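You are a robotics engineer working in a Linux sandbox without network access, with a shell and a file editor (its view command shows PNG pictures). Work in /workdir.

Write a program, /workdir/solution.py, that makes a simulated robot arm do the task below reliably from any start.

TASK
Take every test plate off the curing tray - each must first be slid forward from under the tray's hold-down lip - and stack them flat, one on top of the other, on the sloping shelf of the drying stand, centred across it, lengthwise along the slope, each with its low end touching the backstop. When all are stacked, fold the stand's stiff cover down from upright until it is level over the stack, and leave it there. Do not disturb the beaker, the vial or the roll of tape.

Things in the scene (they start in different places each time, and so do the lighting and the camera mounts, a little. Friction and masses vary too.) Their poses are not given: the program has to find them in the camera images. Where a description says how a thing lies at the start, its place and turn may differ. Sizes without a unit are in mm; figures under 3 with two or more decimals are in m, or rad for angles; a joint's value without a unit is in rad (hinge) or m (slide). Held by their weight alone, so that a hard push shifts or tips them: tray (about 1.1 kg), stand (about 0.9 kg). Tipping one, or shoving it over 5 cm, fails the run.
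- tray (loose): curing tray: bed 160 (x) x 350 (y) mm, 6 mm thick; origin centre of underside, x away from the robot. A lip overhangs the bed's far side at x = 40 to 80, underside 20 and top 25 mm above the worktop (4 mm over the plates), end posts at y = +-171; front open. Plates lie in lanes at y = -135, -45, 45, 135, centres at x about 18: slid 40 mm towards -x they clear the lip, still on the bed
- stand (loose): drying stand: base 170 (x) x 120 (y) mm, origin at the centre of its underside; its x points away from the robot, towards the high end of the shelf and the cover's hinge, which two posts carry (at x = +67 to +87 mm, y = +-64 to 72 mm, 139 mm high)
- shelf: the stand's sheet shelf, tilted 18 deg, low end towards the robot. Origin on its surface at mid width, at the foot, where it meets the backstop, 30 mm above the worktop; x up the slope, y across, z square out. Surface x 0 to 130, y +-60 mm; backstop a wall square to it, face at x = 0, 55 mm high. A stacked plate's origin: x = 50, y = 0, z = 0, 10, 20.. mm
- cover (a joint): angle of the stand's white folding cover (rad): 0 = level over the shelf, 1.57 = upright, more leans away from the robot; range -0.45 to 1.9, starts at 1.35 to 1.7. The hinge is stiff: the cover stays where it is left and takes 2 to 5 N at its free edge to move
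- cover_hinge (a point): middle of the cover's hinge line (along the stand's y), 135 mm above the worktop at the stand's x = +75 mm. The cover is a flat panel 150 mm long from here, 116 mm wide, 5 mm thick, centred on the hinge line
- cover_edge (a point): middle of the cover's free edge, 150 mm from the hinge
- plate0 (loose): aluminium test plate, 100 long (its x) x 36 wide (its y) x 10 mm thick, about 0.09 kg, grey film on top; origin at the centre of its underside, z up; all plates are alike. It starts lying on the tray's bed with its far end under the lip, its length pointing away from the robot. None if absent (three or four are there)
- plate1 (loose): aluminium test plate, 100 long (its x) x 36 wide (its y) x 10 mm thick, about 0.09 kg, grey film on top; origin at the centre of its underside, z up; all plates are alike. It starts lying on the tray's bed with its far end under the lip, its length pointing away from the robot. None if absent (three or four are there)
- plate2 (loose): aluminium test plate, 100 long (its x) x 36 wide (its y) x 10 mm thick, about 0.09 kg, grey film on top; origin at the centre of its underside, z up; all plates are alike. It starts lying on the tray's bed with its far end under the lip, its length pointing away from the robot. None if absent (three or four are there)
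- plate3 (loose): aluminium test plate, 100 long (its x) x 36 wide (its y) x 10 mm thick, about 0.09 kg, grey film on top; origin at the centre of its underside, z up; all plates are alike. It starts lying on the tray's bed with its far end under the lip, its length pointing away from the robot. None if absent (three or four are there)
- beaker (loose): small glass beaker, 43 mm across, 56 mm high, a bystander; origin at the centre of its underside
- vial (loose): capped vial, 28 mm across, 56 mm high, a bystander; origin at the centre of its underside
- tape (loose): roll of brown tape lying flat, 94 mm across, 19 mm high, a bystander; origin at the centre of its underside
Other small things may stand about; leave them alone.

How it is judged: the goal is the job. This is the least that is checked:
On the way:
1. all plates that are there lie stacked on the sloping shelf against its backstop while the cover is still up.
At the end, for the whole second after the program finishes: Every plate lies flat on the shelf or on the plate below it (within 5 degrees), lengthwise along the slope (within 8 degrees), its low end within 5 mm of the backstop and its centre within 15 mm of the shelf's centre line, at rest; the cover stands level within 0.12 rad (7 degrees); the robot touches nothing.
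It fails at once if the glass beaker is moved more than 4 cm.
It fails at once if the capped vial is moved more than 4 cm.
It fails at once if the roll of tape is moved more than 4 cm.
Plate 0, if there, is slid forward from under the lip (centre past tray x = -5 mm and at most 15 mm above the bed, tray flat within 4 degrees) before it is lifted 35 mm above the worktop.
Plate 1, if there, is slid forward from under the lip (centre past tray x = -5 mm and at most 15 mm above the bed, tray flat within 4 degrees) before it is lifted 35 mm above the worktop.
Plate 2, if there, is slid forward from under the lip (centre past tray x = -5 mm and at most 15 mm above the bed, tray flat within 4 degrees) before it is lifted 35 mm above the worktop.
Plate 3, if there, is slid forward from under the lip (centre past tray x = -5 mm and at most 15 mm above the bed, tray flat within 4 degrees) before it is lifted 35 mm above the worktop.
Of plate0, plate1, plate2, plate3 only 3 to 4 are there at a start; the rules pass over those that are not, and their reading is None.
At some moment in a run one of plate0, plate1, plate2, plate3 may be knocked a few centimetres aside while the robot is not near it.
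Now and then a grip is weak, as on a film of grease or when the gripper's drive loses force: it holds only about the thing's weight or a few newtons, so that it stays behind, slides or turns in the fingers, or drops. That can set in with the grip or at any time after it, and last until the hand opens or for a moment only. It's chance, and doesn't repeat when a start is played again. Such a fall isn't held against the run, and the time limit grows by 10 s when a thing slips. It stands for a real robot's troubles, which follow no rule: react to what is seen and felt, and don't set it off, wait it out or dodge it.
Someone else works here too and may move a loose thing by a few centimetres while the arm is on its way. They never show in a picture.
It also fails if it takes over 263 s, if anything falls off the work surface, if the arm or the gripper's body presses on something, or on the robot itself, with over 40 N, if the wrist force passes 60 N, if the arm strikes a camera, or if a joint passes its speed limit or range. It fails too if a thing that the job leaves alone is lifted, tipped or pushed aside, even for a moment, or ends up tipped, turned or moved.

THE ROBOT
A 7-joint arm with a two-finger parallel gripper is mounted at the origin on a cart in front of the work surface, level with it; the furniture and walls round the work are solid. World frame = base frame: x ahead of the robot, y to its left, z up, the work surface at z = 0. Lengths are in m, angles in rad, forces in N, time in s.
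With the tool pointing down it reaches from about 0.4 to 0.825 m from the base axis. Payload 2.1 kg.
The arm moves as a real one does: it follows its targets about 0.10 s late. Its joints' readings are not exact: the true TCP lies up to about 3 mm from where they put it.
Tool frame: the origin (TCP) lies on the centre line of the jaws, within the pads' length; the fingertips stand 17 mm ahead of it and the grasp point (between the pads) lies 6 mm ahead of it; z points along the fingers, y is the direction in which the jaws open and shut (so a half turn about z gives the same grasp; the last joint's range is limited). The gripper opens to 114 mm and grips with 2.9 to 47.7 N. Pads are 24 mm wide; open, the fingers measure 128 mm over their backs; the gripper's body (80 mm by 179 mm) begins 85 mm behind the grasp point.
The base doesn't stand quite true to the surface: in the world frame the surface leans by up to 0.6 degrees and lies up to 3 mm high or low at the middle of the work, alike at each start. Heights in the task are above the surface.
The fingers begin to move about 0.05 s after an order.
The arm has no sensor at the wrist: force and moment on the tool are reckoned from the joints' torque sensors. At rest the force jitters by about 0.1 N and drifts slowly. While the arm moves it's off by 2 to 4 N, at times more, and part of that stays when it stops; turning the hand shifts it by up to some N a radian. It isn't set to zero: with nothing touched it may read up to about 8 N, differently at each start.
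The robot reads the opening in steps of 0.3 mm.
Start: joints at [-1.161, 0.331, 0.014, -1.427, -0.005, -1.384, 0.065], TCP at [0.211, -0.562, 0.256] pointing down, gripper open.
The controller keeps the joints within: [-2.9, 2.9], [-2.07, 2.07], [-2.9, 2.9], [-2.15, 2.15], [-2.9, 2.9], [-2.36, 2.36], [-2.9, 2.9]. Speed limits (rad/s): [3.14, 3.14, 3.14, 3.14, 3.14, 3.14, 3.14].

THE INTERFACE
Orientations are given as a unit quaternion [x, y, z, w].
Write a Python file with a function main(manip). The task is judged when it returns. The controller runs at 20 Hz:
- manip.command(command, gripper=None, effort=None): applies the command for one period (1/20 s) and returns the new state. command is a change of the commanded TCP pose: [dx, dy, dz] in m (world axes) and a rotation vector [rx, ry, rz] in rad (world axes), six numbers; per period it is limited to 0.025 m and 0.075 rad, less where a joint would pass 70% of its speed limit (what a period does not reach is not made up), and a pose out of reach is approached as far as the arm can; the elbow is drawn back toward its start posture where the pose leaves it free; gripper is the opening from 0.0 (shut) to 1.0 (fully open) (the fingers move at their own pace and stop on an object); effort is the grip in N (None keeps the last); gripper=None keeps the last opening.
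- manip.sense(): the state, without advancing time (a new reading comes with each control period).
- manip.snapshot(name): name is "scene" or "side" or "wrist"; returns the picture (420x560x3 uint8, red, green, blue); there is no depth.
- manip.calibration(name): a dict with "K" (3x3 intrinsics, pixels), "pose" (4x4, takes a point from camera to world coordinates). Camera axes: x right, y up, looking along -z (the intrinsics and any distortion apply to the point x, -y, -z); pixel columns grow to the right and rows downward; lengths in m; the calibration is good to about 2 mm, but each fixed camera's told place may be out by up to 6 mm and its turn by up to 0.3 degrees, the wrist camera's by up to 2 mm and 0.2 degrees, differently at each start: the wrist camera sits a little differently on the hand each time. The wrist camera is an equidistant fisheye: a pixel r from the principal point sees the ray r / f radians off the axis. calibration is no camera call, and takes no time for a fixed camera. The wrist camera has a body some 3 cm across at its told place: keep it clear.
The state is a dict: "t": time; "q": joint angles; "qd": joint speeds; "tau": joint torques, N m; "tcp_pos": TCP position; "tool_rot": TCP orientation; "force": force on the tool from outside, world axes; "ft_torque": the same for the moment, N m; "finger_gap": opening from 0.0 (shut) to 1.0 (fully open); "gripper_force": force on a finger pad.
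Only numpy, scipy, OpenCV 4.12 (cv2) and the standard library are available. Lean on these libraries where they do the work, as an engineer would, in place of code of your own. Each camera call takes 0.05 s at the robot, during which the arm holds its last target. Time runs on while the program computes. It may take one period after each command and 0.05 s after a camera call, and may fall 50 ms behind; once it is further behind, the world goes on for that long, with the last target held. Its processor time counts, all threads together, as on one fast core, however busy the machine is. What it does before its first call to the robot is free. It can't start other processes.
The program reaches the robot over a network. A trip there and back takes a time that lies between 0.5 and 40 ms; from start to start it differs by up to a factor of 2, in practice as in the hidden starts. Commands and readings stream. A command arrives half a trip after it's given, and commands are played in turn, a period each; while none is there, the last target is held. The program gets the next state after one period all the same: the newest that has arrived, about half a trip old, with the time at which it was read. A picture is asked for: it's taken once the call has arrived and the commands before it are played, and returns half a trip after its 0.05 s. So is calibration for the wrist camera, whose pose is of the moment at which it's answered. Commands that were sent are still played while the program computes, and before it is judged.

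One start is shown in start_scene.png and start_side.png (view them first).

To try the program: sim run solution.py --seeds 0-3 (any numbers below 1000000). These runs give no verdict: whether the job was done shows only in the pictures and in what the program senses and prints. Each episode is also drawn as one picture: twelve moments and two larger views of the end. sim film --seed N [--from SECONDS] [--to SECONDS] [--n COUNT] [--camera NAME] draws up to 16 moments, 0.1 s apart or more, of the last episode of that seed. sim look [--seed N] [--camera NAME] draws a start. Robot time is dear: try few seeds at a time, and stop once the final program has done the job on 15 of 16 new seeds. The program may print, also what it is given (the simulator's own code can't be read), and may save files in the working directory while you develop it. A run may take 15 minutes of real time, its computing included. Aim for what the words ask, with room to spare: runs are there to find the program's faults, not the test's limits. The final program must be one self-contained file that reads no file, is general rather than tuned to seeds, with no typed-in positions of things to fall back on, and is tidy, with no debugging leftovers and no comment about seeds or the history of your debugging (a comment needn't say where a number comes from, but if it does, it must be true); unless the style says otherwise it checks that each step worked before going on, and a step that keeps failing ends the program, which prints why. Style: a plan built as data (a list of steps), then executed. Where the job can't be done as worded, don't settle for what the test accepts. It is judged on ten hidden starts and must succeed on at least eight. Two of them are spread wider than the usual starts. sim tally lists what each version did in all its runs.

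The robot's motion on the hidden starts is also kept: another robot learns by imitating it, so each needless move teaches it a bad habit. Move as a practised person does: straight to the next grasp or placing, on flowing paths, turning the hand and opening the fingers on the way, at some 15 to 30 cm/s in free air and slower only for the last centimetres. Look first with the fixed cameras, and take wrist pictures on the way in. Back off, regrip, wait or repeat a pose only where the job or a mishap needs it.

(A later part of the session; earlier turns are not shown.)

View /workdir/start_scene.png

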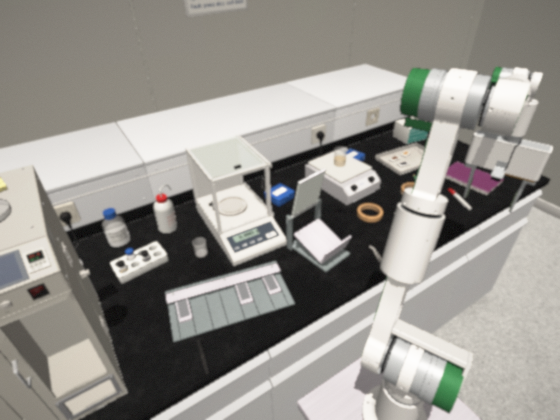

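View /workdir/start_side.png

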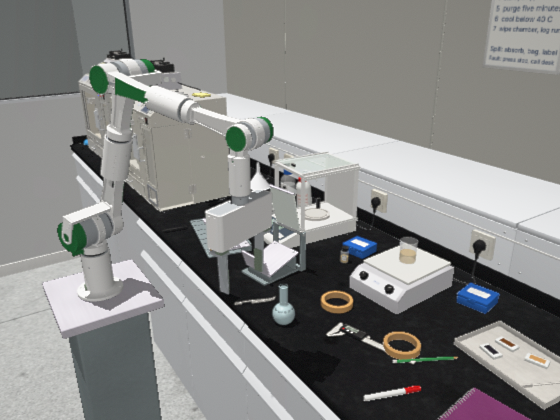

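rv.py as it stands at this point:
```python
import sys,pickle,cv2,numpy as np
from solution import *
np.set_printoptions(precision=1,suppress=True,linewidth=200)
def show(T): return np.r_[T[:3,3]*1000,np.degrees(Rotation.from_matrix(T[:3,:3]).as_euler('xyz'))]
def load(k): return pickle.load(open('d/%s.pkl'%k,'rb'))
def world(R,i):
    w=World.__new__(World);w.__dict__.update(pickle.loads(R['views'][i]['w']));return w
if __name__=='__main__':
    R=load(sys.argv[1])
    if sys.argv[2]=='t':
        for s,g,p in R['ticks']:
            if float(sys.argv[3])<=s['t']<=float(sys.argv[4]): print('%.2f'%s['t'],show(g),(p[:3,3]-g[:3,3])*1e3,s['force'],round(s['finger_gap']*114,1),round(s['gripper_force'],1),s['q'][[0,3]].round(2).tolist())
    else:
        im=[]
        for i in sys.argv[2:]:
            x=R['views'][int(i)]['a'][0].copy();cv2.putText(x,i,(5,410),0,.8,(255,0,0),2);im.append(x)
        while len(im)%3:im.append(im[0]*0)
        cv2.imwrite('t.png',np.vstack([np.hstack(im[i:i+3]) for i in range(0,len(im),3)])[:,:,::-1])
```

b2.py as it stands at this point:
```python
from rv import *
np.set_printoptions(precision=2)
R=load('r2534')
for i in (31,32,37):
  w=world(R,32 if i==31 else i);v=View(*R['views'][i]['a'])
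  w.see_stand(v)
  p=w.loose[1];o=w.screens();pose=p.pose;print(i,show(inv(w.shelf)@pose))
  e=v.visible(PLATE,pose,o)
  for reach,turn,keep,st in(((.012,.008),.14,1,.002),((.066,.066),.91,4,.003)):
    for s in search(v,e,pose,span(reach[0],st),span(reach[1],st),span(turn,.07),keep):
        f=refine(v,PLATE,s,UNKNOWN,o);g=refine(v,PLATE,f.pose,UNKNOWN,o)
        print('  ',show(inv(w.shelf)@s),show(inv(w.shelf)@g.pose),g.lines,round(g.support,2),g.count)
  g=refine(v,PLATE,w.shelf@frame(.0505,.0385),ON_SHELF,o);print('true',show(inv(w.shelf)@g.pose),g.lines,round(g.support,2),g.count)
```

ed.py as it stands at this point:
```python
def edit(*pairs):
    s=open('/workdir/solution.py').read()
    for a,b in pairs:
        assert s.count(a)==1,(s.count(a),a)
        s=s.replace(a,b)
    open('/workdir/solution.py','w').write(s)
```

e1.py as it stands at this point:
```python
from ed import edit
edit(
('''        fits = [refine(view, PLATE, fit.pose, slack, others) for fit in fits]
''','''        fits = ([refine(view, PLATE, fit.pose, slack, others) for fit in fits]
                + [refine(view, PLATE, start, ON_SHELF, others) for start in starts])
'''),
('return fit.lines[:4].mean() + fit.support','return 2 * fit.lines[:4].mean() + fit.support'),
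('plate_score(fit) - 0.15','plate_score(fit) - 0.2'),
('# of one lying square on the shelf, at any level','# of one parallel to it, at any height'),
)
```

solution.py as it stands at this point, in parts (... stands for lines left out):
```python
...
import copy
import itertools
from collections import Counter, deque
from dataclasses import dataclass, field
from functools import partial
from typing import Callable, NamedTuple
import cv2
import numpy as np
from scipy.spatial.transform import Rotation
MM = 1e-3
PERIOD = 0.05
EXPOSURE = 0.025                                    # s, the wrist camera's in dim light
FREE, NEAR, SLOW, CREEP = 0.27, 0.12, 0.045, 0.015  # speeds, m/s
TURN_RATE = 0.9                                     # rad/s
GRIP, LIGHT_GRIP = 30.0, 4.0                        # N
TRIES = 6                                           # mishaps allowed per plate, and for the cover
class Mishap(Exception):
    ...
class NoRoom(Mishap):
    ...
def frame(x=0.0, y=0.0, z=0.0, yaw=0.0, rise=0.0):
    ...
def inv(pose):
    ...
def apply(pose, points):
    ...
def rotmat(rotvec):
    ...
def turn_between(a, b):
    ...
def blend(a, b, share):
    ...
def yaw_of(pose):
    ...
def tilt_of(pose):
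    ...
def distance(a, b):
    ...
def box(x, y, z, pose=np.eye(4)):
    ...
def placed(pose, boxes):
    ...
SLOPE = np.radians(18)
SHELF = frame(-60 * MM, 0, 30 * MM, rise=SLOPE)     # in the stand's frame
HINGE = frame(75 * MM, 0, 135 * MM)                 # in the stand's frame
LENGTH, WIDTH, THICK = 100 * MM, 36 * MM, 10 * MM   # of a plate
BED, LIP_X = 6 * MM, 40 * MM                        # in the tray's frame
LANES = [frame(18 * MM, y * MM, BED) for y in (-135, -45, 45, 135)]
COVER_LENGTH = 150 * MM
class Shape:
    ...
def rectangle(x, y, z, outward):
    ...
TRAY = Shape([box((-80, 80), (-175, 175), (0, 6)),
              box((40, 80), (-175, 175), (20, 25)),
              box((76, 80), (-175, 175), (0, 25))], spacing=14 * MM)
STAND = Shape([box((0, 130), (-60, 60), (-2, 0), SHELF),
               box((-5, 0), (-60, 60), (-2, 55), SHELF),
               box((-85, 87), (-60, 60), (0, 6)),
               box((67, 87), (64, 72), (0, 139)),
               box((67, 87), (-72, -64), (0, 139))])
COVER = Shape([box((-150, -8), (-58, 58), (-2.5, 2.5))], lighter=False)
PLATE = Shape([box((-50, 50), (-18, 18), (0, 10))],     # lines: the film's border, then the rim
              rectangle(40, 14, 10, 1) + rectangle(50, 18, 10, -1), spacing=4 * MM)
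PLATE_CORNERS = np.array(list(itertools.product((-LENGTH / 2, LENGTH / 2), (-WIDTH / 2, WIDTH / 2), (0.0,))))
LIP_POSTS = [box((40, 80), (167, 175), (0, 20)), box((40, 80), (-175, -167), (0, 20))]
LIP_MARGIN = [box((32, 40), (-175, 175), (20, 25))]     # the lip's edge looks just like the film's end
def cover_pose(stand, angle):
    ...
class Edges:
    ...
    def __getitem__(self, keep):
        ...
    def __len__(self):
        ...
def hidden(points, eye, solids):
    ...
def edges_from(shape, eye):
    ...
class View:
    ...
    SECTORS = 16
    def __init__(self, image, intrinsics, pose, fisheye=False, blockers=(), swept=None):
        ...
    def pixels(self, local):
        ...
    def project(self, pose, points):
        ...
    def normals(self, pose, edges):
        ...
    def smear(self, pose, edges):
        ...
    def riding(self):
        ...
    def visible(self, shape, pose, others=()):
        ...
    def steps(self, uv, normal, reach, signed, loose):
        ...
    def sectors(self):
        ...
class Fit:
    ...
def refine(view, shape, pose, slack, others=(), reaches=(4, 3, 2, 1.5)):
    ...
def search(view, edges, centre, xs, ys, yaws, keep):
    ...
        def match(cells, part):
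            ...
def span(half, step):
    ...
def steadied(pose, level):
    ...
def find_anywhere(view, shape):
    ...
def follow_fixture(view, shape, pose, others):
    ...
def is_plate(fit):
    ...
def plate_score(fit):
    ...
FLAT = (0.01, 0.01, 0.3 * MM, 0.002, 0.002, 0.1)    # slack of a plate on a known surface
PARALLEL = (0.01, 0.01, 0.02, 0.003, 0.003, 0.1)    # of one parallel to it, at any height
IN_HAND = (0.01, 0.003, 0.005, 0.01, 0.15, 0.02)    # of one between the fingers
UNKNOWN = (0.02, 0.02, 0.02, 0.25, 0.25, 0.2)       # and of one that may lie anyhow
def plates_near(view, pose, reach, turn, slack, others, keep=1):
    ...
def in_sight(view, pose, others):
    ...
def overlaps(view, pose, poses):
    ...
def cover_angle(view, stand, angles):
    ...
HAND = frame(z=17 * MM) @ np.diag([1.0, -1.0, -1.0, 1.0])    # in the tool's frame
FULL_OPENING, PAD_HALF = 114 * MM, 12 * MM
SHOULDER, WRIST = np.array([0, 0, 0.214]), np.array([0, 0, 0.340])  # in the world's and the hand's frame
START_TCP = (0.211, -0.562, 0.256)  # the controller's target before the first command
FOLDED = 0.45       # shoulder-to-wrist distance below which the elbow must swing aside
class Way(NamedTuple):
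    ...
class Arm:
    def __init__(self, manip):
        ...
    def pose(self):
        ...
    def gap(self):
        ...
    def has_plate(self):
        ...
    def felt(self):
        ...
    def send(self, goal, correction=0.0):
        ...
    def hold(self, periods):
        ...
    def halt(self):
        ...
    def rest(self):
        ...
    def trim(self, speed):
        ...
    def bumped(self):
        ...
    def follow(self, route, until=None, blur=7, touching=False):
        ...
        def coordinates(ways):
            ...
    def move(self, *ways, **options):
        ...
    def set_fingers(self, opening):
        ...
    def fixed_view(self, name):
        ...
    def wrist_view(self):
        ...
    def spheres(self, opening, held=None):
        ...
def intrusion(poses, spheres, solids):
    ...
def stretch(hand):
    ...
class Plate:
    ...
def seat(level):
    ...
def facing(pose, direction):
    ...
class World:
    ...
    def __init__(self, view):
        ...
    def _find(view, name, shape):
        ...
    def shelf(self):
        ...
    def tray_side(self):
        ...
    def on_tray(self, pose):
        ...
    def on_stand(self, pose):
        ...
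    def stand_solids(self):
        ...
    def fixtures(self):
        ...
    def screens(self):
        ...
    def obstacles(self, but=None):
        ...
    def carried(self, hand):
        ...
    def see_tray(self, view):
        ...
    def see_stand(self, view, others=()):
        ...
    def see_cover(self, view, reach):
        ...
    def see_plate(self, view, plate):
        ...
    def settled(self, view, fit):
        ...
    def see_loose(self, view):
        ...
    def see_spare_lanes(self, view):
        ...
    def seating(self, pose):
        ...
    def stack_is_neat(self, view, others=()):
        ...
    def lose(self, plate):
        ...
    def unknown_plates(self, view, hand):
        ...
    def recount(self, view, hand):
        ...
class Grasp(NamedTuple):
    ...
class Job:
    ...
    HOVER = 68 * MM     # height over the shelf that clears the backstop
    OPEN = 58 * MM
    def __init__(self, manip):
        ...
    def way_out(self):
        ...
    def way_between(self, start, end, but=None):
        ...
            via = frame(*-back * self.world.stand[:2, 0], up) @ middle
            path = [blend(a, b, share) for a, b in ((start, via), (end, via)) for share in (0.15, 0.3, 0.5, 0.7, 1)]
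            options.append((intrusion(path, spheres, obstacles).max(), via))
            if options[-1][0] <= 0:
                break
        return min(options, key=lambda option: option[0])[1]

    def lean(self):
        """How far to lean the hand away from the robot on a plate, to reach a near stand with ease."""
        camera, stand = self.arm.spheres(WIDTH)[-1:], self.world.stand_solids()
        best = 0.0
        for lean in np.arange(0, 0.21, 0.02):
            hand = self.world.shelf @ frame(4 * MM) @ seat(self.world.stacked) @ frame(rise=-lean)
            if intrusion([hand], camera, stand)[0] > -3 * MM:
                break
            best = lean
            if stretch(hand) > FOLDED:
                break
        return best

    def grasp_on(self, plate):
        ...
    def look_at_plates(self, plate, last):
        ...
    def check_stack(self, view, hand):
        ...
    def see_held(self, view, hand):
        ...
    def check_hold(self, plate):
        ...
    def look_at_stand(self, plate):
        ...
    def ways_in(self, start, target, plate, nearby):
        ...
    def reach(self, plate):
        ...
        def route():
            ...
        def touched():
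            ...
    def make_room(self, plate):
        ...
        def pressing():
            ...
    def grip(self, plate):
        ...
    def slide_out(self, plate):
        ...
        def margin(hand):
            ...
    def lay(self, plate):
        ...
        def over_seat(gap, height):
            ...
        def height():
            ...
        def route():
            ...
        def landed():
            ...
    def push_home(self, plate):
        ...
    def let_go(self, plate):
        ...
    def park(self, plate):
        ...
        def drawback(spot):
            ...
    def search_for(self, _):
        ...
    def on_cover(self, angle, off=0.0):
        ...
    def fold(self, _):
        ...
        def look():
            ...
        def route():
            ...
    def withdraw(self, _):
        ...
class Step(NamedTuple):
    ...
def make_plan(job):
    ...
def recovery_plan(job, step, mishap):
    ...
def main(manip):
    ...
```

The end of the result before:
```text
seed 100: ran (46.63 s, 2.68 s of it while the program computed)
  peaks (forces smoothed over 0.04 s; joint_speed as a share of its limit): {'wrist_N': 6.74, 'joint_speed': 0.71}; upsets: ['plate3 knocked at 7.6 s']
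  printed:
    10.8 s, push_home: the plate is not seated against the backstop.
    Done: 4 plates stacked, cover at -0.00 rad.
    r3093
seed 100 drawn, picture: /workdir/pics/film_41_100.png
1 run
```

```bash
cd /workdir && awk '$1<18' d/r3093.txt | cut -c1-200; python3 rv.py r3093 t 5.5 11.3
```

```text
0.01 view 0
0.01 world [511.  205.9   0.3  -0.   -0.    0.8] [487.  -97.8   0.1  -0.   -0.    1.4] 1.463 4 0.44
0.01 REACH
0.01   grasp [  0.    0.    6.5   0.  -14.3   0. ] (0.058, np.False_, np.int64(15)) 7
3.33 view 1
3.33   stand True [487.6 -88.3   3.   -0.   -0.1   2.5] 28
3.33   tray True [506.4 210.3   0.9   0.   -0.1   2. ] 23
3.33   plate False True [  18. -135.    6.   -0.    0.    0.] 71
3.33   plate False True [ 18. -45.   6.  -0.   0.   0.] 71
3.33   plate False True [18. 45.  6. -0.  0.  0.] 75
3.33   plate True True [ 16.9 136.7   6.    0.    0.    0. ] 7
3.33   grasp [ -0.    0.    6.5  -0.  -14.3   0. ] (0.058, np.False_, np.int64(15)) 11
4.27 view 2
4.27   tray True [506.2 210.5   0.3   0.   -0.    1.7] 23
4.27   plate True True [  16.  -134.1    5.9    0.    -0.    -0.4] 11
4.27   plate True True [ 15.3 -44.7   5.9  -0.   -0.   -0.1] 7
4.27   plate True True [15.  42.   5.9 -0.  -0.  -0.8] 11
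4.27   plate True True [ 16.9 136.7   6.    0.    0.    0. ] 0
4.27   grasp [  0.   -0.    6.5   0.  -14.3  -0. ] (0.058, np.False_, np.int64(15)) 11
5.09 GRIP
5.44   gripped [-1.7  0.  -6.   0.  14.3  0. ]
5.44 SLIDE_OUT
6.16 view 3
6.16   held [-4.1 -0.4 -7.6 -0.1 16.5 -0.3] 11
6.16 LAY
6.97 view 4
6.97   held [-3.8 -0.4 -7.  -0.1 15.7 -0.4] 10
6.97   stand True [485.6 -93.4   2.    0.   -0.2   2.3] 27
7.43 view 5
7.43   held [-3.9 -0.3 -7.1 -0.  16.  -0.4] 8
7.43   stand True [484.8 -93.2  -0.2   0.    0.1   1.9] 28
8.53   landed [75.7 -5.1 -1.3  0.5  1.5 -0.3] [-0.5  0.6  0.3]
8.53 PUSH_HOME
10.85 view 6
10.85   stand True [484.8 -92.9  -3.4  -0.    0.1   2.1] 23
10.85   neat False 7
10.85 ## 10.8 s, push_home: the plate is not seated against the backstop.
10.85 LET_GO
11.20 SEARCH_FOR
11.27 view 7
11.27   tray True [504.7 210.8  -0.    0.    0.    1.6] 26
11.27   stand True [484.8 -92.9  -3.4  -0.    0.1   2.1] 23
11.27   plate True True [ 15.3 -44.7   5.9  -0.   -0.   -0.1] 3
11.27   plate True True [15.  42.   5.9 -0.  -0.  -0.8] 0
11.27   plate True True [ 16.9 136.7   6.    0.    0.    0. ] 0
11.27   seating (0, np.False_) [ 49.3 -12.   -2.9  -0.    0.    0. ]
11.27   seating (0, np.False_) [ 49.3 -12.   -2.7  -0.    0.    0.1]
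11.27   recount True 0 0 False [array([521.3, 166.6,   5.8,  -0. ,   0. ,   1.5]), array([518.6, 253.2,   5.9,  -0. ,   0. ,   0.8]), array([517.9, 347.9,   6. ,   0. ,   0. ,   1.6]), array([ 473.1, 
11.27 REACH
11.27   grasp [ 0.  -0.   4.2  0.   3.4  0. ] (0.058, np.False_, np.int64(0)) 4
12.85 view 8
12.85   stand True [485.  -93.1  -3.5   0.1  -0.    2.2] 28
12.85   plate True True [ 13.6 -47.5   6.   -0.   -0.   -0.1] 11
12.85   plate True True [15.  42.   5.9 -0.  -0.  -0.8] 0
12.85   plate True True [ 16.9 136.7   6.    0.    0.    0. ] 0
12.85   seating (0, np.False_) [ 47.5 -11.8  -4.    1.3   4.   -0.2]
12.85   plate True False [ -41.2 -315.2   41.4   -0.   -18.     0.8] 15
12.85   grasp [ 0.   0.   4.2 -0.   3.4  0. ] (0.058, np.False_, np.int64(0)) 4
13.67 GRIP
14.02   gripped [ 0.8  0.  -4.   0.  -3.4  0. ]
14.02 SLIDE_OUT
14.02 LAY
14.72 view 9
14.72   held [ 1.3 -0.4 -3.5  0.1 -2.7 -0.3] 11
14.72   stand True [484.3 -93.   -1.8   0.2   0.1   2.2] 28
15.93   landed [52.1 -0.  -1.6 -0.1  0.   0. ] [-1.5  1.3  6.2]
15.93 PUSH_HOME
16.64 view 10
16.64   stand True [484.9 -92.9  -2.6   0.    0.    2.1] 27
16.64   seating (0, np.True_) [49.6 -0.5  0.5  0.   0.   0. ]
16.64   neat True 8
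16.64 REACH
16.64   grasp [0.  0.  4.5 0.  4.6 0. ] (0.058, np.False_, np.int64(0)) 3
17.81 view 11
17.81   stand True [485.1 -90.9   1.5   0.1  -0.3   2.9] 27
17.81   tray True [505.3 208.3  -0.4   0.   -0.1   1.7] 23
17.81   plate True True [ 14.7 -40.8   6.    0.    0.   -0.6] 7
17.81   plate True True [14.3 46.3  6.   0.  -0.  -0.6] 7
17.81   plate True True [ 16.9 136.7   6.    0.    0.    0. ] 4
17.81   grasp [ 0.   0.   4.5 -0.   4.6  0. ] (0.058, np.False_, np.int64(0)) 3
5.54 [524.3  76.9  12.7   0.  -14.3   1.3] [ 2.  -0.1 -0.3] [ 3.7 -0.8  0.6] 35.0 30.0 [0.25, -2.1]
5.59 [521.3  76.8  12.7   0.  -14.3   1.3] [ 4.6 -0.  -0.3] [ 3.7 -1.  -0.6] 35.0 30.0 [0.25, -2.1]
5.64 [517.2  76.6  12.7   0.  -14.3   1.3] [ 8.3  0.2 -0.3] [ 4.8 -1.2 -0.2] 35.0 30.0 [0.26, -2.1]
5.69 [512.7  76.5  12.8   0.  -14.3   1.3] [10.5 -0.2 -0.4] [ 6.3 -0.7  0.6] 35.0 30.0 [0.27, -2.11]
5.74 [508.2  76.4  12.9   0.  -14.3   1.3] [11.  -1.1 -0.5] [ 5.8 -1.5  0.1] 35.0 30.0 [0.28, -2.11]
5.79 [503.7  76.2  12.9   0.  -14.3   1.3] [10.7 -1.2 -0.6] [ 7.  -0.6 -0.8] 35.0 30.0 [0.3, -2.12]
5.84 [499.2  76.1  13.    0.  -14.3   1.3] [10.6 -1.  -0.6] [ 8.1  0.3 -0.3] 35.0 30.0 [0.32, -2.13]
5.89 [494.9  76.   13.    0.  -14.3   1.3] [10.2 -1.  -0.7] [ 6.9 -0.2 -1.9] 35.0 30.0 [0.35, -2.13]
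5.94 [491.4  75.9  13.1   0.  -14.3   1.3] [ 9.1 -0.9 -0.8] [ 8.4 -1.7 -1.4] 35.0 30.0 [0.39, -2.14]
5.99 [489.2  75.8  13.1   0.  -14.3   1.3] [ 6.7 -0.8 -0.5] [ 5.   0.9 -1.8] 35.0 30.0 [0.43, -2.14]
6.04 [488.3  75.8  13.1   0.  -14.3   1.3] [ 4.4 -0.1  0.1] [ 6.8 -0.9 -0.9] 35.0 30.0 [0.46, -2.14]
6.09 [488.1  75.8  13.1   0.  -14.3   1.3] [2.6 1.3 0.5] [ 6.9  0.2 -0.3] 35.0 30.0 [0.48, -2.14]
6.21 [488.1  75.8  13.4   0.  -14.3   1.3] [1.2 0.9 0.5] [ 6.8  1.  -0.7] 35.0 30.0 [0.5, -2.14]
6.26 [488.1  75.8  14.6   0.  -14.3   1.3] [ 1.   0.7 -0.7] [ 6.2  0.5 -0.4] 35.0 30.0 [0.5, -2.14]
6.31 [488.1  75.8  17.4   0.  -14.3   1.3] [ 1.   0.5 -3.5] [ 6.4  0.5 -0.2] 35.0 30.0 [0.5, -2.14]
6.36 [488.   75.6  22.1   0.  -14.3   1.3] [-0.5  0.2 -8.1] [ 6.3  0.3 -2.6] 35.0 30.0 [0.5, -2.14]
6.41 [487.9  74.8  28.5   0.  -14.5   1.3] [ -2.    0.3 -12.8] [ 4.9  0.1 -2.4] 35.0 30.0 [0.51, -2.14]
6.46 [487.5  72.3  36.    0.  -14.8   1.4] [ -2.7   2.  -16.3] [ 4.6  3.  -3. ] 35.0 30.0 [0.51, -2.14]
6.51 [486.6  67.5  44.1   0.  -15.3   1.4] [ -1.6   5.7 -17.9] [ 6.2  0.6 -2.4] 35.0 30.0 [0.51, -2.14]
6.56 [485.3  60.4  52.5   0.  -16.2   1.5] [  0.2  10.4 -18.1] [ 6.   1.  -1.7] 35.0 30.0 [0.52, -2.14]
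6.61 [483.7  51.4  61.    0.  -17.3   1.5] [  2.   14.6 -17.9] [ 4.2  1.4 -2. ] 35.0 30.0 [0.54, -2.14]
6.66 [482.   41.4  69.7   0.  -18.6   1.6] [  4.4  17.8 -16.9] [ 8.6  1.6 -0.9] 35.0 30.0 [0.58, -2.14]
6.71 [480.2  31.3  78.4   0.  -19.8   1.7] [  4.9  19.3 -16.5] [ 4.7  0.8 -2.5] 35.0 30.0 [0.64, -2.14]
6.76 [478.4  21.1  87.1   0.  -21.    1.8] [  4.7  19.6 -16.5] [ 4.  -0.5 -2.3] 35.0 30.0 [0.71, -2.14]
6.81 [476.5  11.   95.3   0.  -22.3   1.9] [  4.6  19.8 -16.3] [ 4.4  1.1 -2.3] 35.0 30.0 [0.79, -2.14]
6.86 [474.7   0.7 102.5   0.  -23.6   2. ] [  4.5  20.5 -15.5] [ 5.   1.7 -1.6] 35.0 30.0 [0.88, -2.14]
6.91 [472.9  -9.7 108.1  -0.  -24.8   2.1] [  4.6  22.2 -14.3] [ 6.3  1.  -2. ] 35.0 30.0 [0.97, -2.14]
7.02 [470.5 -21.4 111.4  -0.  -26.    2.2] [ 3.9 17.8 -9.1] [ 5.6 -0.9 -1.6] 35.0 30.0 [1.12, -2.15]
7.07 [468.2 -33.  113.6  -0.  -27.1   2.2] [ 5.3 26.6 -9.6] [ 6.4 -0.8 -0.9] 35.0 30.0 [1.16, -2.15]
7.12 [466.  -44.4 115.1  -0.1 -28.3   2.3] [  5.4  33.7 -11. ] [ 7.   2.4 -2.1] 35.0 30.0 [1.2, -2.15]
7.17 [463.9 -55.7 116.6  -0.1 -29.6   2.4] [  5.6  37.9 -12.1] [ 4.6  0.6 -1.9] 35.0 30.0 [1.22, -2.15]
7.22 [461.9 -66.7 118.   -0.1 -30.8   2.5] [  5.1  42.8 -13.8] [ 6.4  1.3 -0.6] 35.0 30.0 [1.23, -2.15]
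7.27 [460.1 -76.7 118.7  -0.1 -31.9   2.5] [  4.   47.1 -15.1] [ 6.4  0.9 -1.1] 35.0 30.0 [1.23, -2.15]
7.32 [459.1 -84.7 118.2  -0.1 -32.8   2.6] [  1.8  50.2 -15.6] [ 6.3 -0.  -1.8] 35.0 30.0 [1.22, -2.15]
7.37 [458.9 -90.1 116.   -0.2 -33.4   2.7] [ -2.   50.5 -15. ] [ 6.6  0.4 -0.3] 35.0 30.0 [1.2, -2.15]
7.48 [459.4 -92.7 111.3  -0.2 -33.7   2.5] [-11.2  41.6 -14.7] [ 5.4 -2.6 -1.9] 35.0 30.0 [1.15, -2.15]
7.53 [460.6 -93.6 105.7  -0.2 -33.9   2.4] [-12.9  44.9  -9.7] [4.7 2.  0.1] 35.0 30.0 [1.13, -2.15]
7.58 [462.1 -93.6  99.7  -0.2 -33.9   2.4] [-14.6  42.1  -5.8] [2.1 0.4 4.2] 35.0 30.0 [1.1, -2.15]
7.63 [463.6 -93.5  93.8  -0.2 -33.9   2.4] [-13.8  37.3  -2.4] [2.2 0.6 2.8] 34.7 30.0 [1.05, -2.15]
7.68 [465.2 -93.5  87.9  -0.2 -33.9   2.3] [-10.4  32.    0.7] [4.4 1.6 1.7] 34.7 30.0 [1.01, -2.15]
7.73 [466.8 -93.4  82.   -0.2 -33.9   2.3] [-7.  25.6  3.8] [ 4.6  0.2 -0.8] 34.7 30.0 [0.98, -2.15]
7.78 [468.3 -93.3  76.2  -0.2 -33.9   2.3] [-3.1 21.   6.9] [3.3 0.2 0.1] 34.7 30.0 [0.95, -2.15]
7.83 [469.9 -93.3  70.5  -0.2 -33.9   2.3] [ 0.2 17.2  9.2] [ 2.1 -0.7  0.5] 35.0 30.0 [0.92, -2.15]
7.88 [471.2 -93.2  65.5  -0.2 -33.9   2.3] [ 3.7 14.1 10.5] [ 3.3 -0.9  0.1] 35.0 30.0 [0.9, -2.15]
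7.93 [472.3 -93.2  61.4  -0.2 -33.9   2.3] [ 6.6 11.3 10.2] [ 5.3 -0.1  0.2] 35.0 30.0 [0.88, -2.15]
7.98 [473.  -93.2  58.7  -0.2 -33.9   2.3] [9.6 9.1 9.3] [3.6 1.3 0.7] 35.0 30.0 [0.86, -2.15]
8.03 [473.4 -93.2  57.   -0.2 -33.9   2.3] [12.1  7.1  8.1] [ 4.5  0.8 -0.8] 35.0 30.0 [0.85, -2.15]
8.08 [473.6 -93.2  56.   -0.2 -33.9   2.3] [14.4  5.2  7.2] [ 3.3  1.1 -0.8] 35.0 30.0 [0.84, -2.15]
8.13 [473.7 -93.2  55.2  -0.2 -33.9   2.3] [16.3  3.3  6.9] [ 4.   0.1 -1.7] 35.0 30.0 [0.83, -2.15]
8.18 [473.8 -93.1  54.5  -0.2 -33.9   2.3] [18.1  1.7  7. ] [ 3.2  0.2 -0.2] 35.0 30.0 [0.82, -2.15]
8.23 [474.  -93.1  53.7  -0.2 -33.9   2.3] [19.4  0.4  7.3] [ 4.9  1.1 -0.4] 35.0 30.0 [0.81, -2.15]
8.28 [474.1 -93.1  53.   -0.2 -33.9   2.3] [20.3 -0.8  7.7] [ 4.3 -0.4 -0.6] 35.0 30.0 [0.81, -2.15]
8.33 [474.2 -93.1  52.4  -0.2 -33.9   2.3] [21.  -1.9  8.1] [ 4.8 -0.2 -1.3] 35.0 30.0 [0.8, -2.15]
8.38 [474.2 -93.1  52.   -0.2 -33.9   2.3] [21.6 -2.9  8.3] [ 3.6  0.9 -0.1] 35.0 30.0 [0.8, -2.15]
8.43 [474.3 -93.1  51.7  -0.2 -33.9   2.3] [22.  -3.5  8.4] [ 3.9  1.2 -0.6] 35.0 30.0 [0.79, -2.15]
8.48 [474.3 -93.1  51.6  -0.2 -33.9   2.3] [22.3 -4.   8.4] [ 3.9  1.  -0.6] 35.0 30.0 [0.79, -2.15]
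8.53 [474.3 -93.1  51.6  -0.2 -33.9   2.3] [22.6 -4.4  8.5] [ 3.6  0.9 -0.2] 35.0 30.0 [0.79, -2.15]
8.58 [474.  -93.1  51.5  -0.2 -33.9   2.3] [23.1 -4.8  8.7] [ 4.   0.4 -0.6] 35.0 30.0 [0.78, -2.15]
8.63 [473.2 -93.2  51.3  -0.2 -33.9   2.3] [23.8 -5.1  9. ] [ 3.9  0.6 -0.3] 35.0 30.0 [0.78, -2.15]
8.68 [472.5 -93.2  51.   -0.2 -33.9   2.3] [24.4 -5.2  9.2] [ 4.   1.1 -0.2] 35.0 30.0 [0.78, -2.15]
8.73 [471.8 -93.2  50.8  -0.2 -33.9   2.3] [25.1 -5.2  9.5] [ 4.6  0.9 -0.4] 35.0 30.0 [0.78, -2.15]
8.78 [471.1 -93.2  50.6  -0.2 -33.9   2.3] [25.7 -5.3  9.7] [ 4.2  0.6 -1.2] 35.0 30.0 [0.78, -2.15]
8.83 [470.4 -93.3  50.4  -0.2 -33.9   2.3] [26.3 -5.3  9.9] [ 4.4  1.  -1.4] 35.0 30.0 [0.78, -2.15]
8.88 [469.6 -93.3  50.2  -0.2 -33.9   2.3] [26.7 -5.4 10. ] [ 4.4  0.  -0.9] 35.0 30.0 [0.78, -2.15]
8.93 [468.9 -93.3  50.   -0.2 -33.9   2.3] [27.2 -5.4 10.1] [ 4.5  1.  -0.5] 35.0 30.0 [0.78, -2.15]
8.98 [468.2 -93.3  49.8  -0.2 -33.9   2.3] [27.7 -5.5 10.2] [ 4.8  1.  -0.7] 35.0 30.0 [0.78, -2.15]
9.03 [467.5 -93.4  49.6  -0.2 -33.9   2.3] [28.1 -5.5 10.4] [5.2 1.5 0.3] 35.0 30.0 [0.78, -2.15]
9.08 [466.8 -93.4  49.4  -0.2 -33.9   2.3] [28.6 -5.5 10.5] [4.8 1.5 0.2] 35.0 30.0 [0.78, -2.15]
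9.13 [466.  -93.4  49.2  -0.2 -33.9   2.3] [29.1 -5.5 10.6] [4.7 0.8 0.3] 35.0 30.0 [0.78, -2.15]
9.18 [465.3 -93.4  48.9  -0.2 -33.9   2.3] [29.6 -5.5 10.7] [5.2 0.9 0. ] 35.0 30.0 [0.78, -2.15]
9.23 [464.6 -93.4  48.7  -0.2 -33.9   2.3] [30.1 -5.5 10.9] [5.4 0.9 1. ] 35.0 30.0 [0.78, -2.15]
9.28 [463.9 -93.5  48.5  -0.2 -33.9   2.3] [30.6 -5.5 11. ] [5.7 0.6 0.7] 35.0 30.0 [0.78, -2.15]
9.33 [463.2 -93.5  48.3  -0.2 -33.9   2.3] [31.1 -5.5 11.2] [5.3 0.  0.3] 35.0 30.0 [0.77, -2.15]
9.38 [462.4 -93.5  48.1  -0.2 -33.9   2.3] [31.6 -5.6 11.4] [ 5.6  0.2 -0.2] 35.0 30.0 [0.77, -2.15]
9.43 [461.7 -93.5  47.9  -0.2 -33.9   2.3] [32.1 -5.8 11.8] [ 5.6 -0.1  0. ] 35.0 30.0 [0.77, -2.15]
9.48 [461.  -93.6  47.7  -0.2 -33.9   2.3] [32.6 -5.9 12.1] [ 5.8  0.4 -0.6] 35.0 30.0 [0.77, -2.15]
9.53 [460.3 -93.6  47.5  -0.2 -33.9   2.3] [33.  -6.5 12.5] [ 5.4  0.3 -1. ] 35.0 30.0 [0.77, -2.15]
9.58 [459.6 -93.6  47.3  -0.2 -33.9   2.3] [33.4 -7.  12.8] [ 5.6  0.1 -0.6] 35.0 30.0 [0.77, -2.15]
9.63 [458.8 -93.6  47.1  -0.2 -33.9   2.3] [33.8 -7.4 13.1] [ 5.1 -0.1 -0.6] 35.0 30.0 [0.77, -2.15]
9.68 [458.1 -93.7  46.8  -0.2 -33.9   2.3] [34.3 -7.7 13.5] [ 4.6  0.4 -1.5] 35.0 30.0 [0.77, -2.15]
9.73 [457.4 -93.7  46.6  -0.2 -33.9   2.3] [34.7 -8.  13.7] [ 5.3  0.7 -1. ] 35.0 30.0 [0.77, -2.15]
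9.78 [456.7 -93.7  46.4  -0.2 -33.9   2.3] [35.2 -8.3 14. ] [ 5.1  1.1 -1. ] 35.0 30.0 [0.77, -2.15]
9.83 [456.  -93.7  46.2  -0.2 -33.9   2.3] [35.7 -8.5 14.3] [ 4.8  1.  -0.7] 35.0 30.0 [0.77, -2.15]
9.88 [455.2 -93.8  46.   -0.2 -33.9   2.3] [36.1 -8.8 14.4] [ 4.7  0.7 -1. ] 35.0 30.0 [0.77, -2.15]
9.93 [454.5 -93.8  45.8  -0.2 -33.9   2.3] [36.5 -9.  14.5] [ 4.2  1.1 -0.2] 35.0 30.0 [0.77, -2.15]
9.98 [453.8 -93.8  45.6  -0.2 -33.9   2.3] [37.  -9.3 14.7] [ 4.2  0.9 -0.5] 35.0 30.0 [0.76, -2.15]
10.03 [453.1 -93.8  45.4  -0.2 -33.9   2.3] [37.4 -9.5 14.8] [ 4.5  0.3 -0.6] 35.0 30.0 [0.76, -2.15]
10.08 [452.4 -93.8  45.2  -0.2 -33.9   2.3] [37.8 -9.7 14.9] [ 4.4  0.2 -1.2] 35.0 30.0 [0.76, -2.15]
10.13 [451.6 -93.9  45.   -0.2 -33.9   2.3] [38.3 -9.9 15. ] [ 4.4 -0.1 -1.4] 35.0 30.0 [0.76, -2.15]
10.18 [450.9 -93.9  44.7  -0.2 -33.9   2.3] [ 38.7 -10.1  15.2] [ 4.4 -0.1 -2.2] 35.0 30.0 [0.76, -2.15]
10.23 [450.2 -93.9  44.5  -0.2 -33.9   2.3] [ 39.2 -10.2  15.4] [ 3.9  0.4 -2. ] 35.0 30.0 [0.76, -2.15]
10.28 [449.5 -93.9  44.3  -0.2 -33.9   2.3] [ 39.7 -10.4  15.5] [ 4.3  0.4 -1.6] 35.0 30.0 [0.76, -2.15]
10.33 [448.8 -94.   44.1  -0.2 -33.9   2.3] [ 40.1 -10.6  15.7] [ 4.   1.  -1.2] 35.0 30.0 [0.76, -2.15]
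10.38 [448.3 -94.   44.   -0.2 -33.9   2.3] [ 40.3 -10.8  15.8] [ 3.7  1.3 -0.7] 35.0 30.0 [0.76, -2.15]
10.43 [448.2 -94.   43.9  -0.2 -33.9   2.3] [ 40.2 -11.   15.9] [ 4.1  0.6 -0.1] 35.0 30.0 [0.76, -2.15]
10.48 [448.2 -94.   43.9  -0.2 -33.9   2.3] [ 40.1 -11.1  15.9] [ 4.5 -0.1 -0.2] 35.0 30.0 [0.76, -2.15]
10.53 [448.2 -94.   43.9  -0.2 -33.9   2.3] [ 39.9 -11.2  15.8] [ 4.9  0.7 -0. ] 35.0 30.0 [0.76, -2.15]
10.58 [448.2 -94.   43.9  -0.2 -33.9   2.3] [ 39.9 -11.1  15.8] [4.8 0.8 0.1] 35.0 30.0 [0.76, -2.15]
10.63 [448.2 -94.   43.9  -0.2 -33.9   2.3] [ 40.  -11.1  15.8] [4.9 1.2 0.8] 37.0 0.0 [0.76, -2.15]
10.68 [448.2 -94.   43.9  -0.2 -33.9   2.3] [ 40.1 -11.3  16.1] [4.4 0.4 0.7] 42.2 0.0 [0.76, -2.15]
10.73 [448.2 -94.   43.9  -0.2 -33.9   2.3] [ 40.1 -11.4  16.1] [ 5.  -0.2  1. ] 48.5 0.0 [0.76, -2.15]
10.78 [448.2 -94.   43.9  -0.2 -33.9   2.3] [ 40.  -11.4  16.1] [ 4.4 -0.3  0.4] 54.3 0.0 [0.76, -2.15]
10.90 [448.2 -94.   43.9  -0.2 -33.9   2.3] [ 40.1 -11.4  16.1] [3.9 0.5 0.3] 57.7 0.0 [0.76, -2.15]
10.95 [448.2 -94.   43.9  -0.2 -33.9   2.3] [ 40.  -11.4  16.1] [3.6 0.5 0.5] 58.0 0.0 [0.76, -2.15]
11.00 [448.2 -94.   43.9  -0.2 -33.9   2.3] [ 40.1 -11.4  16.1] [3.8 0.7 0.7] 58.0 0.0 [0.76, -2.15]
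11.05 [448.2 -94.   43.9  -0.2 -33.9   2.3] [ 40.1 -11.4  16.1] [3.8 0.9 1.1] 58.0 0.0 [0.76, -2.15]
11.10 [448.2 -94.   43.9  -0.2 -33.9   2.3] [ 40.1 -11.4  16.1] [3.7 0.8 0.8] 58.0 0.0 [0.76, -2.15]
11.15 [448.2 -94.   43.9  -0.2 -33.9   2.3] [ 40.1 -11.4  16.1] [3.9 1.1 0.8] 58.0 0.0 [0.76, -2.15]
11.20 [ 488.3 -105.4   60.1    0.9  -31.7    1.8] [-0.  0. -0.] [4.1 1.3 0.9] 58.0 0.0 [0.76, -2.15]
```

```bash
cd /workdir && python3 rv.py r3093 1 2 6; cat > b2.py <<'E'
from rv import *
np.set_printoptions(precision=2)
R=load('r3093')
w=world(R,1);v=View(*R['views'][1]['a'])
w.see_stand(v);w.see_tray(v);o=w.screens()
for p in w.loose:
    pose=p.pose;e=v.visible(PLATE,pose,o);print(np.bincount(e.line,minlength=8), v.smear(pose,e).max())
    for s in search(v,e,pose,span(.012,.002),span(.008,.002),span(.14,.07),1):
        g=refine(v,PLATE,s,FLAT,o)
        print('  ',show(inv(w.tray)@s),show(inv(w.tray)@g.pose),g.lines,round(g.support,2),g.count)
E
python3 b2.py
```

View /workdir/t.png

```text
[14 14  7  0 16 16  9  0] 5.030654411871261
   [  16. -131.    6.   -0.    0.    0.] [  15.51 -129.22    6.01   -0.      0.      1.42] [1.   0.1  1.   0.   0.31 1.   1.   0.  ] 0.69 78
[14 14  7  0 16 16  9  0] 4.19128043298803
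   [ 14.   -43.     6.     0.     0.    -4.01] [ 14.79 -43.92   6.01   0.     0.    -1.77] [0.   1.   1.   0.   1.   0.08 1.   0.  ] 0.62 80
[14 14  7  0 16 16  9  0] 2.9725244358482046
   [14. 45.  6. -0.  0.  0.] [14.48 44.8   6.02  0.01  0.   -1.02] [0.33 1.   1.   0.   1.   1.   1.   0.  ] 0.87 80
[14 14  7  0 16 16  9  0] 1.8744606217542592
   [ 16. 137.   6.  -0.   0.   0.] [ 16.92 136.63   6.01   0.01   0.    -0.02] [1. 1. 1. 0. 1. 1. 1. 0.] 1.0 78
```

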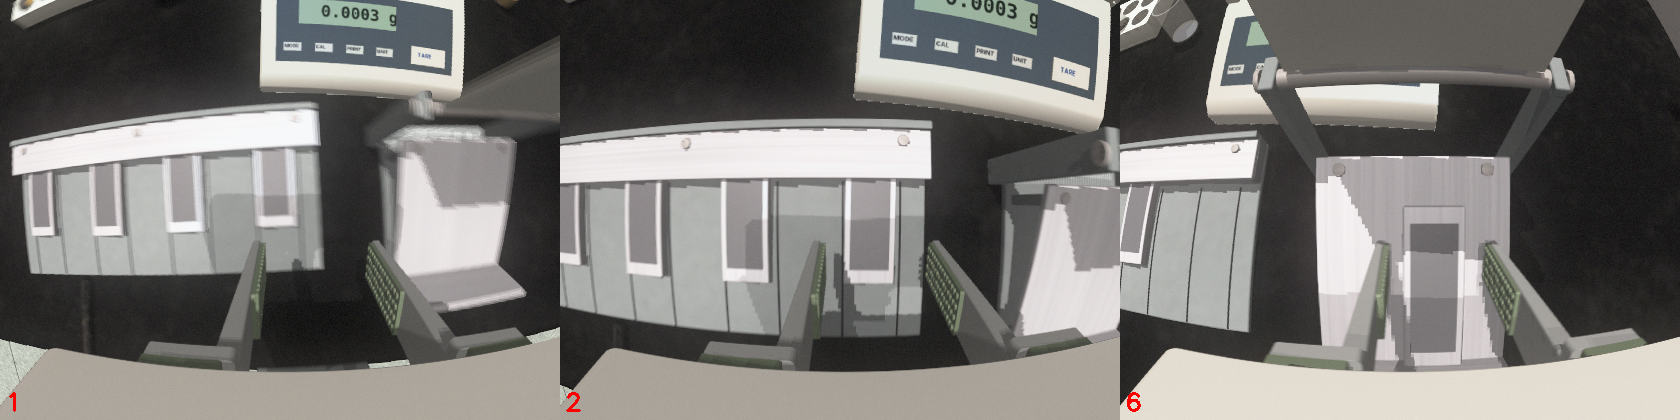

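```bash
cd /workdir && cat > e1.py <<'E'
from ed import edit
s=open('solution.py').read()
a=s.index('    def lean(self):');b=s.index('    # Looks.')
edit((s[a:b],'''    def laying(self, lean):
        """The hand over the stack, with a plate that it has gripped at a lean."""
        return self.world.shelf @ frame(4 * MM) @ seat(self.world.stacked) @ frame(rise=-lean)

    def leans(self):
        """Ways to lean the hand away from the robot on a plate, with their costs.

        The best one reaches a near stand with ease, yet keeps the camera off the cover.
        """
        camera, stand = self.arm.spheres(WIDTH)[-1:], self.world.stand_solids()
        best = 0.0
        for lean in np.arange(0, 0.21, 0.02):
            if intrusion([self.laying(lean)], camera, stand)[0] > -3 * MM:
                break
            best = lean
            if stretch(self.laying(lean)) > FOLDED:
                break
        easy = min(FOLDED, stretch(self.laying(best)))
        return {lean: 60 * (best - lean) + 0.7 * max(0.0, easy - stretch(self.laying(lean))) / MM
                for lean in (best, best - 0.12, -0.25)}

    def grasp_on(self, plate):
        """The grasp that takes a plate nearest its middle with the hand clear."""
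        outward = np.r_[plate.pose[:2, 3], 0] / np.linalg.norm(plate.pose[:2, 3])
        pose = facing(plate.pose, outward)
        obstacles, leans = self.world.obstacles(plate), self.leans()
        flips = (0, np.pi) if pose[:3, 0] @ outward < 0.6 else (0,)
        choices = list(itertools.product((0, -4, -8, -14, 14, -22, 22, -32, 32), (0, 2), leans, flips))
        hands = [pose @ frame(yaw=flip) @ frame(x * MM, 0, (3.5 + up) * MM + PAD_HALF * abs(lean), rise=-lean)
                 for x, up, lean, flip in choices]
        options = []
        for opening, narrow in ((self.OPEN, 0), (48 * MM, 6), (42 * MM, 16)):
            depths = intrusion(hands, self.arm.spheres(opening), obstacles)
            for (x, up, lean, flip), hand, depth in zip(choices, hands, depths):
                cost = narrow + abs(x) + 4 * up + leans[lean] + flip + 20 * max(0, depth / MM)
                options.append(Grasp(hand, opening, depth > 3.5 * MM, cost))
            if min(option.cost for option in options) < 6:
                break
        return min(options, key=lambda option: option.cost)

'''))
E
python3 e1.py; cat > b2.py <<'E'
from rv import *
np.set_printoptions(precision=2)
R=load('r3093')
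j=Job.__new__(Job);j.arm=Arm.__new__(Arm)
j.arm.mount=inv(R['views'][6]['hand'])@R['views'][6]['a'][2]
for i in (1,2,3):
    j.world=w=world(R,i);p=w.loose[0];g=j.grasp_on(p);print(j.leans(),show(inv(p.pose)@g.hand),g[1:],stretch(j.laying(0)))
    sp=j.arm.spheres(.058)
    for x in (0,-8,-14,-22):
        h=p.pose@frame(x*MM,0,.0045,rise=-list(j.leans())[0]);d=[intrusion([h],sp,[o])[0] for o in w.obstacles(p)];k=np.argmax(d)
        print('  ',x,k,d[k]*1e3,sp[np.argmax([intrusion([h],s[None],[w.obstacles(p)[k]])[0] for s in sp])]*1e3)
E
python3 b2.py
```

```text
{np.float64(0.06): np.float64(0.0), np.float64(-0.06): np.float64(34.64453159918821), -0.25: np.float64(89.00336637324887)} [-32.     0.     4.22  -0.     3.44   0.  ] (0.058, np.False_, np.float64(32.0)) 0.4169435474212069
   0 3 4.520125103191598 [ 25. -75. 113.  25.]
   -8 3 4.434818192062064 [ 25. -75. 113.  25.]
   -14 3 4.25191137676444 [ 25. -75. 113.  25.]
   -22 3 1.902519939947764 [ 25. -75. 113.  25.]
{np.float64(0.06): np.float64(0.0), np.float64(-0.06): np.float64(34.623039530127215), -0.25: np.float64(88.98999713447458)} [-32.     0.     4.22   0.     3.44  -0.  ] (0.058, np.False_, np.float64(41.37589617949035)) 0.416349633507475
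   0 3 9.984999216042826 [ 25. -75. 113.  25.]
   -8 3 9.915851714176974 [ 25. -75. 113.  25.]
   -14 3 9.817858158916328 [ 25. -75. 113.  25.]
   -22 3 7.23733226500535 [ 25. -75. 113.  25.]
{np.float64(0.06): np.float64(0.0), np.float64(-0.06): np.float64(34.623039530127215), -0.25: np.float64(88.98999713447458)} [-32.    -0.     4.22  -0.     3.44   0.  ] (0.058, np.False_, np.float64(32.0)) 0.416349633507475
   0 3 9.380721151987945 [ 25. -75. 113.  25.]
   -8 3 9.2127604361167 [ 25. -75. 113.  25.]
   -14 3 8.385206814673921 [ 25. -75. 113.  25.]
   -22 3 4.461884252062926 [ 25. -75. 113.  25.]
```

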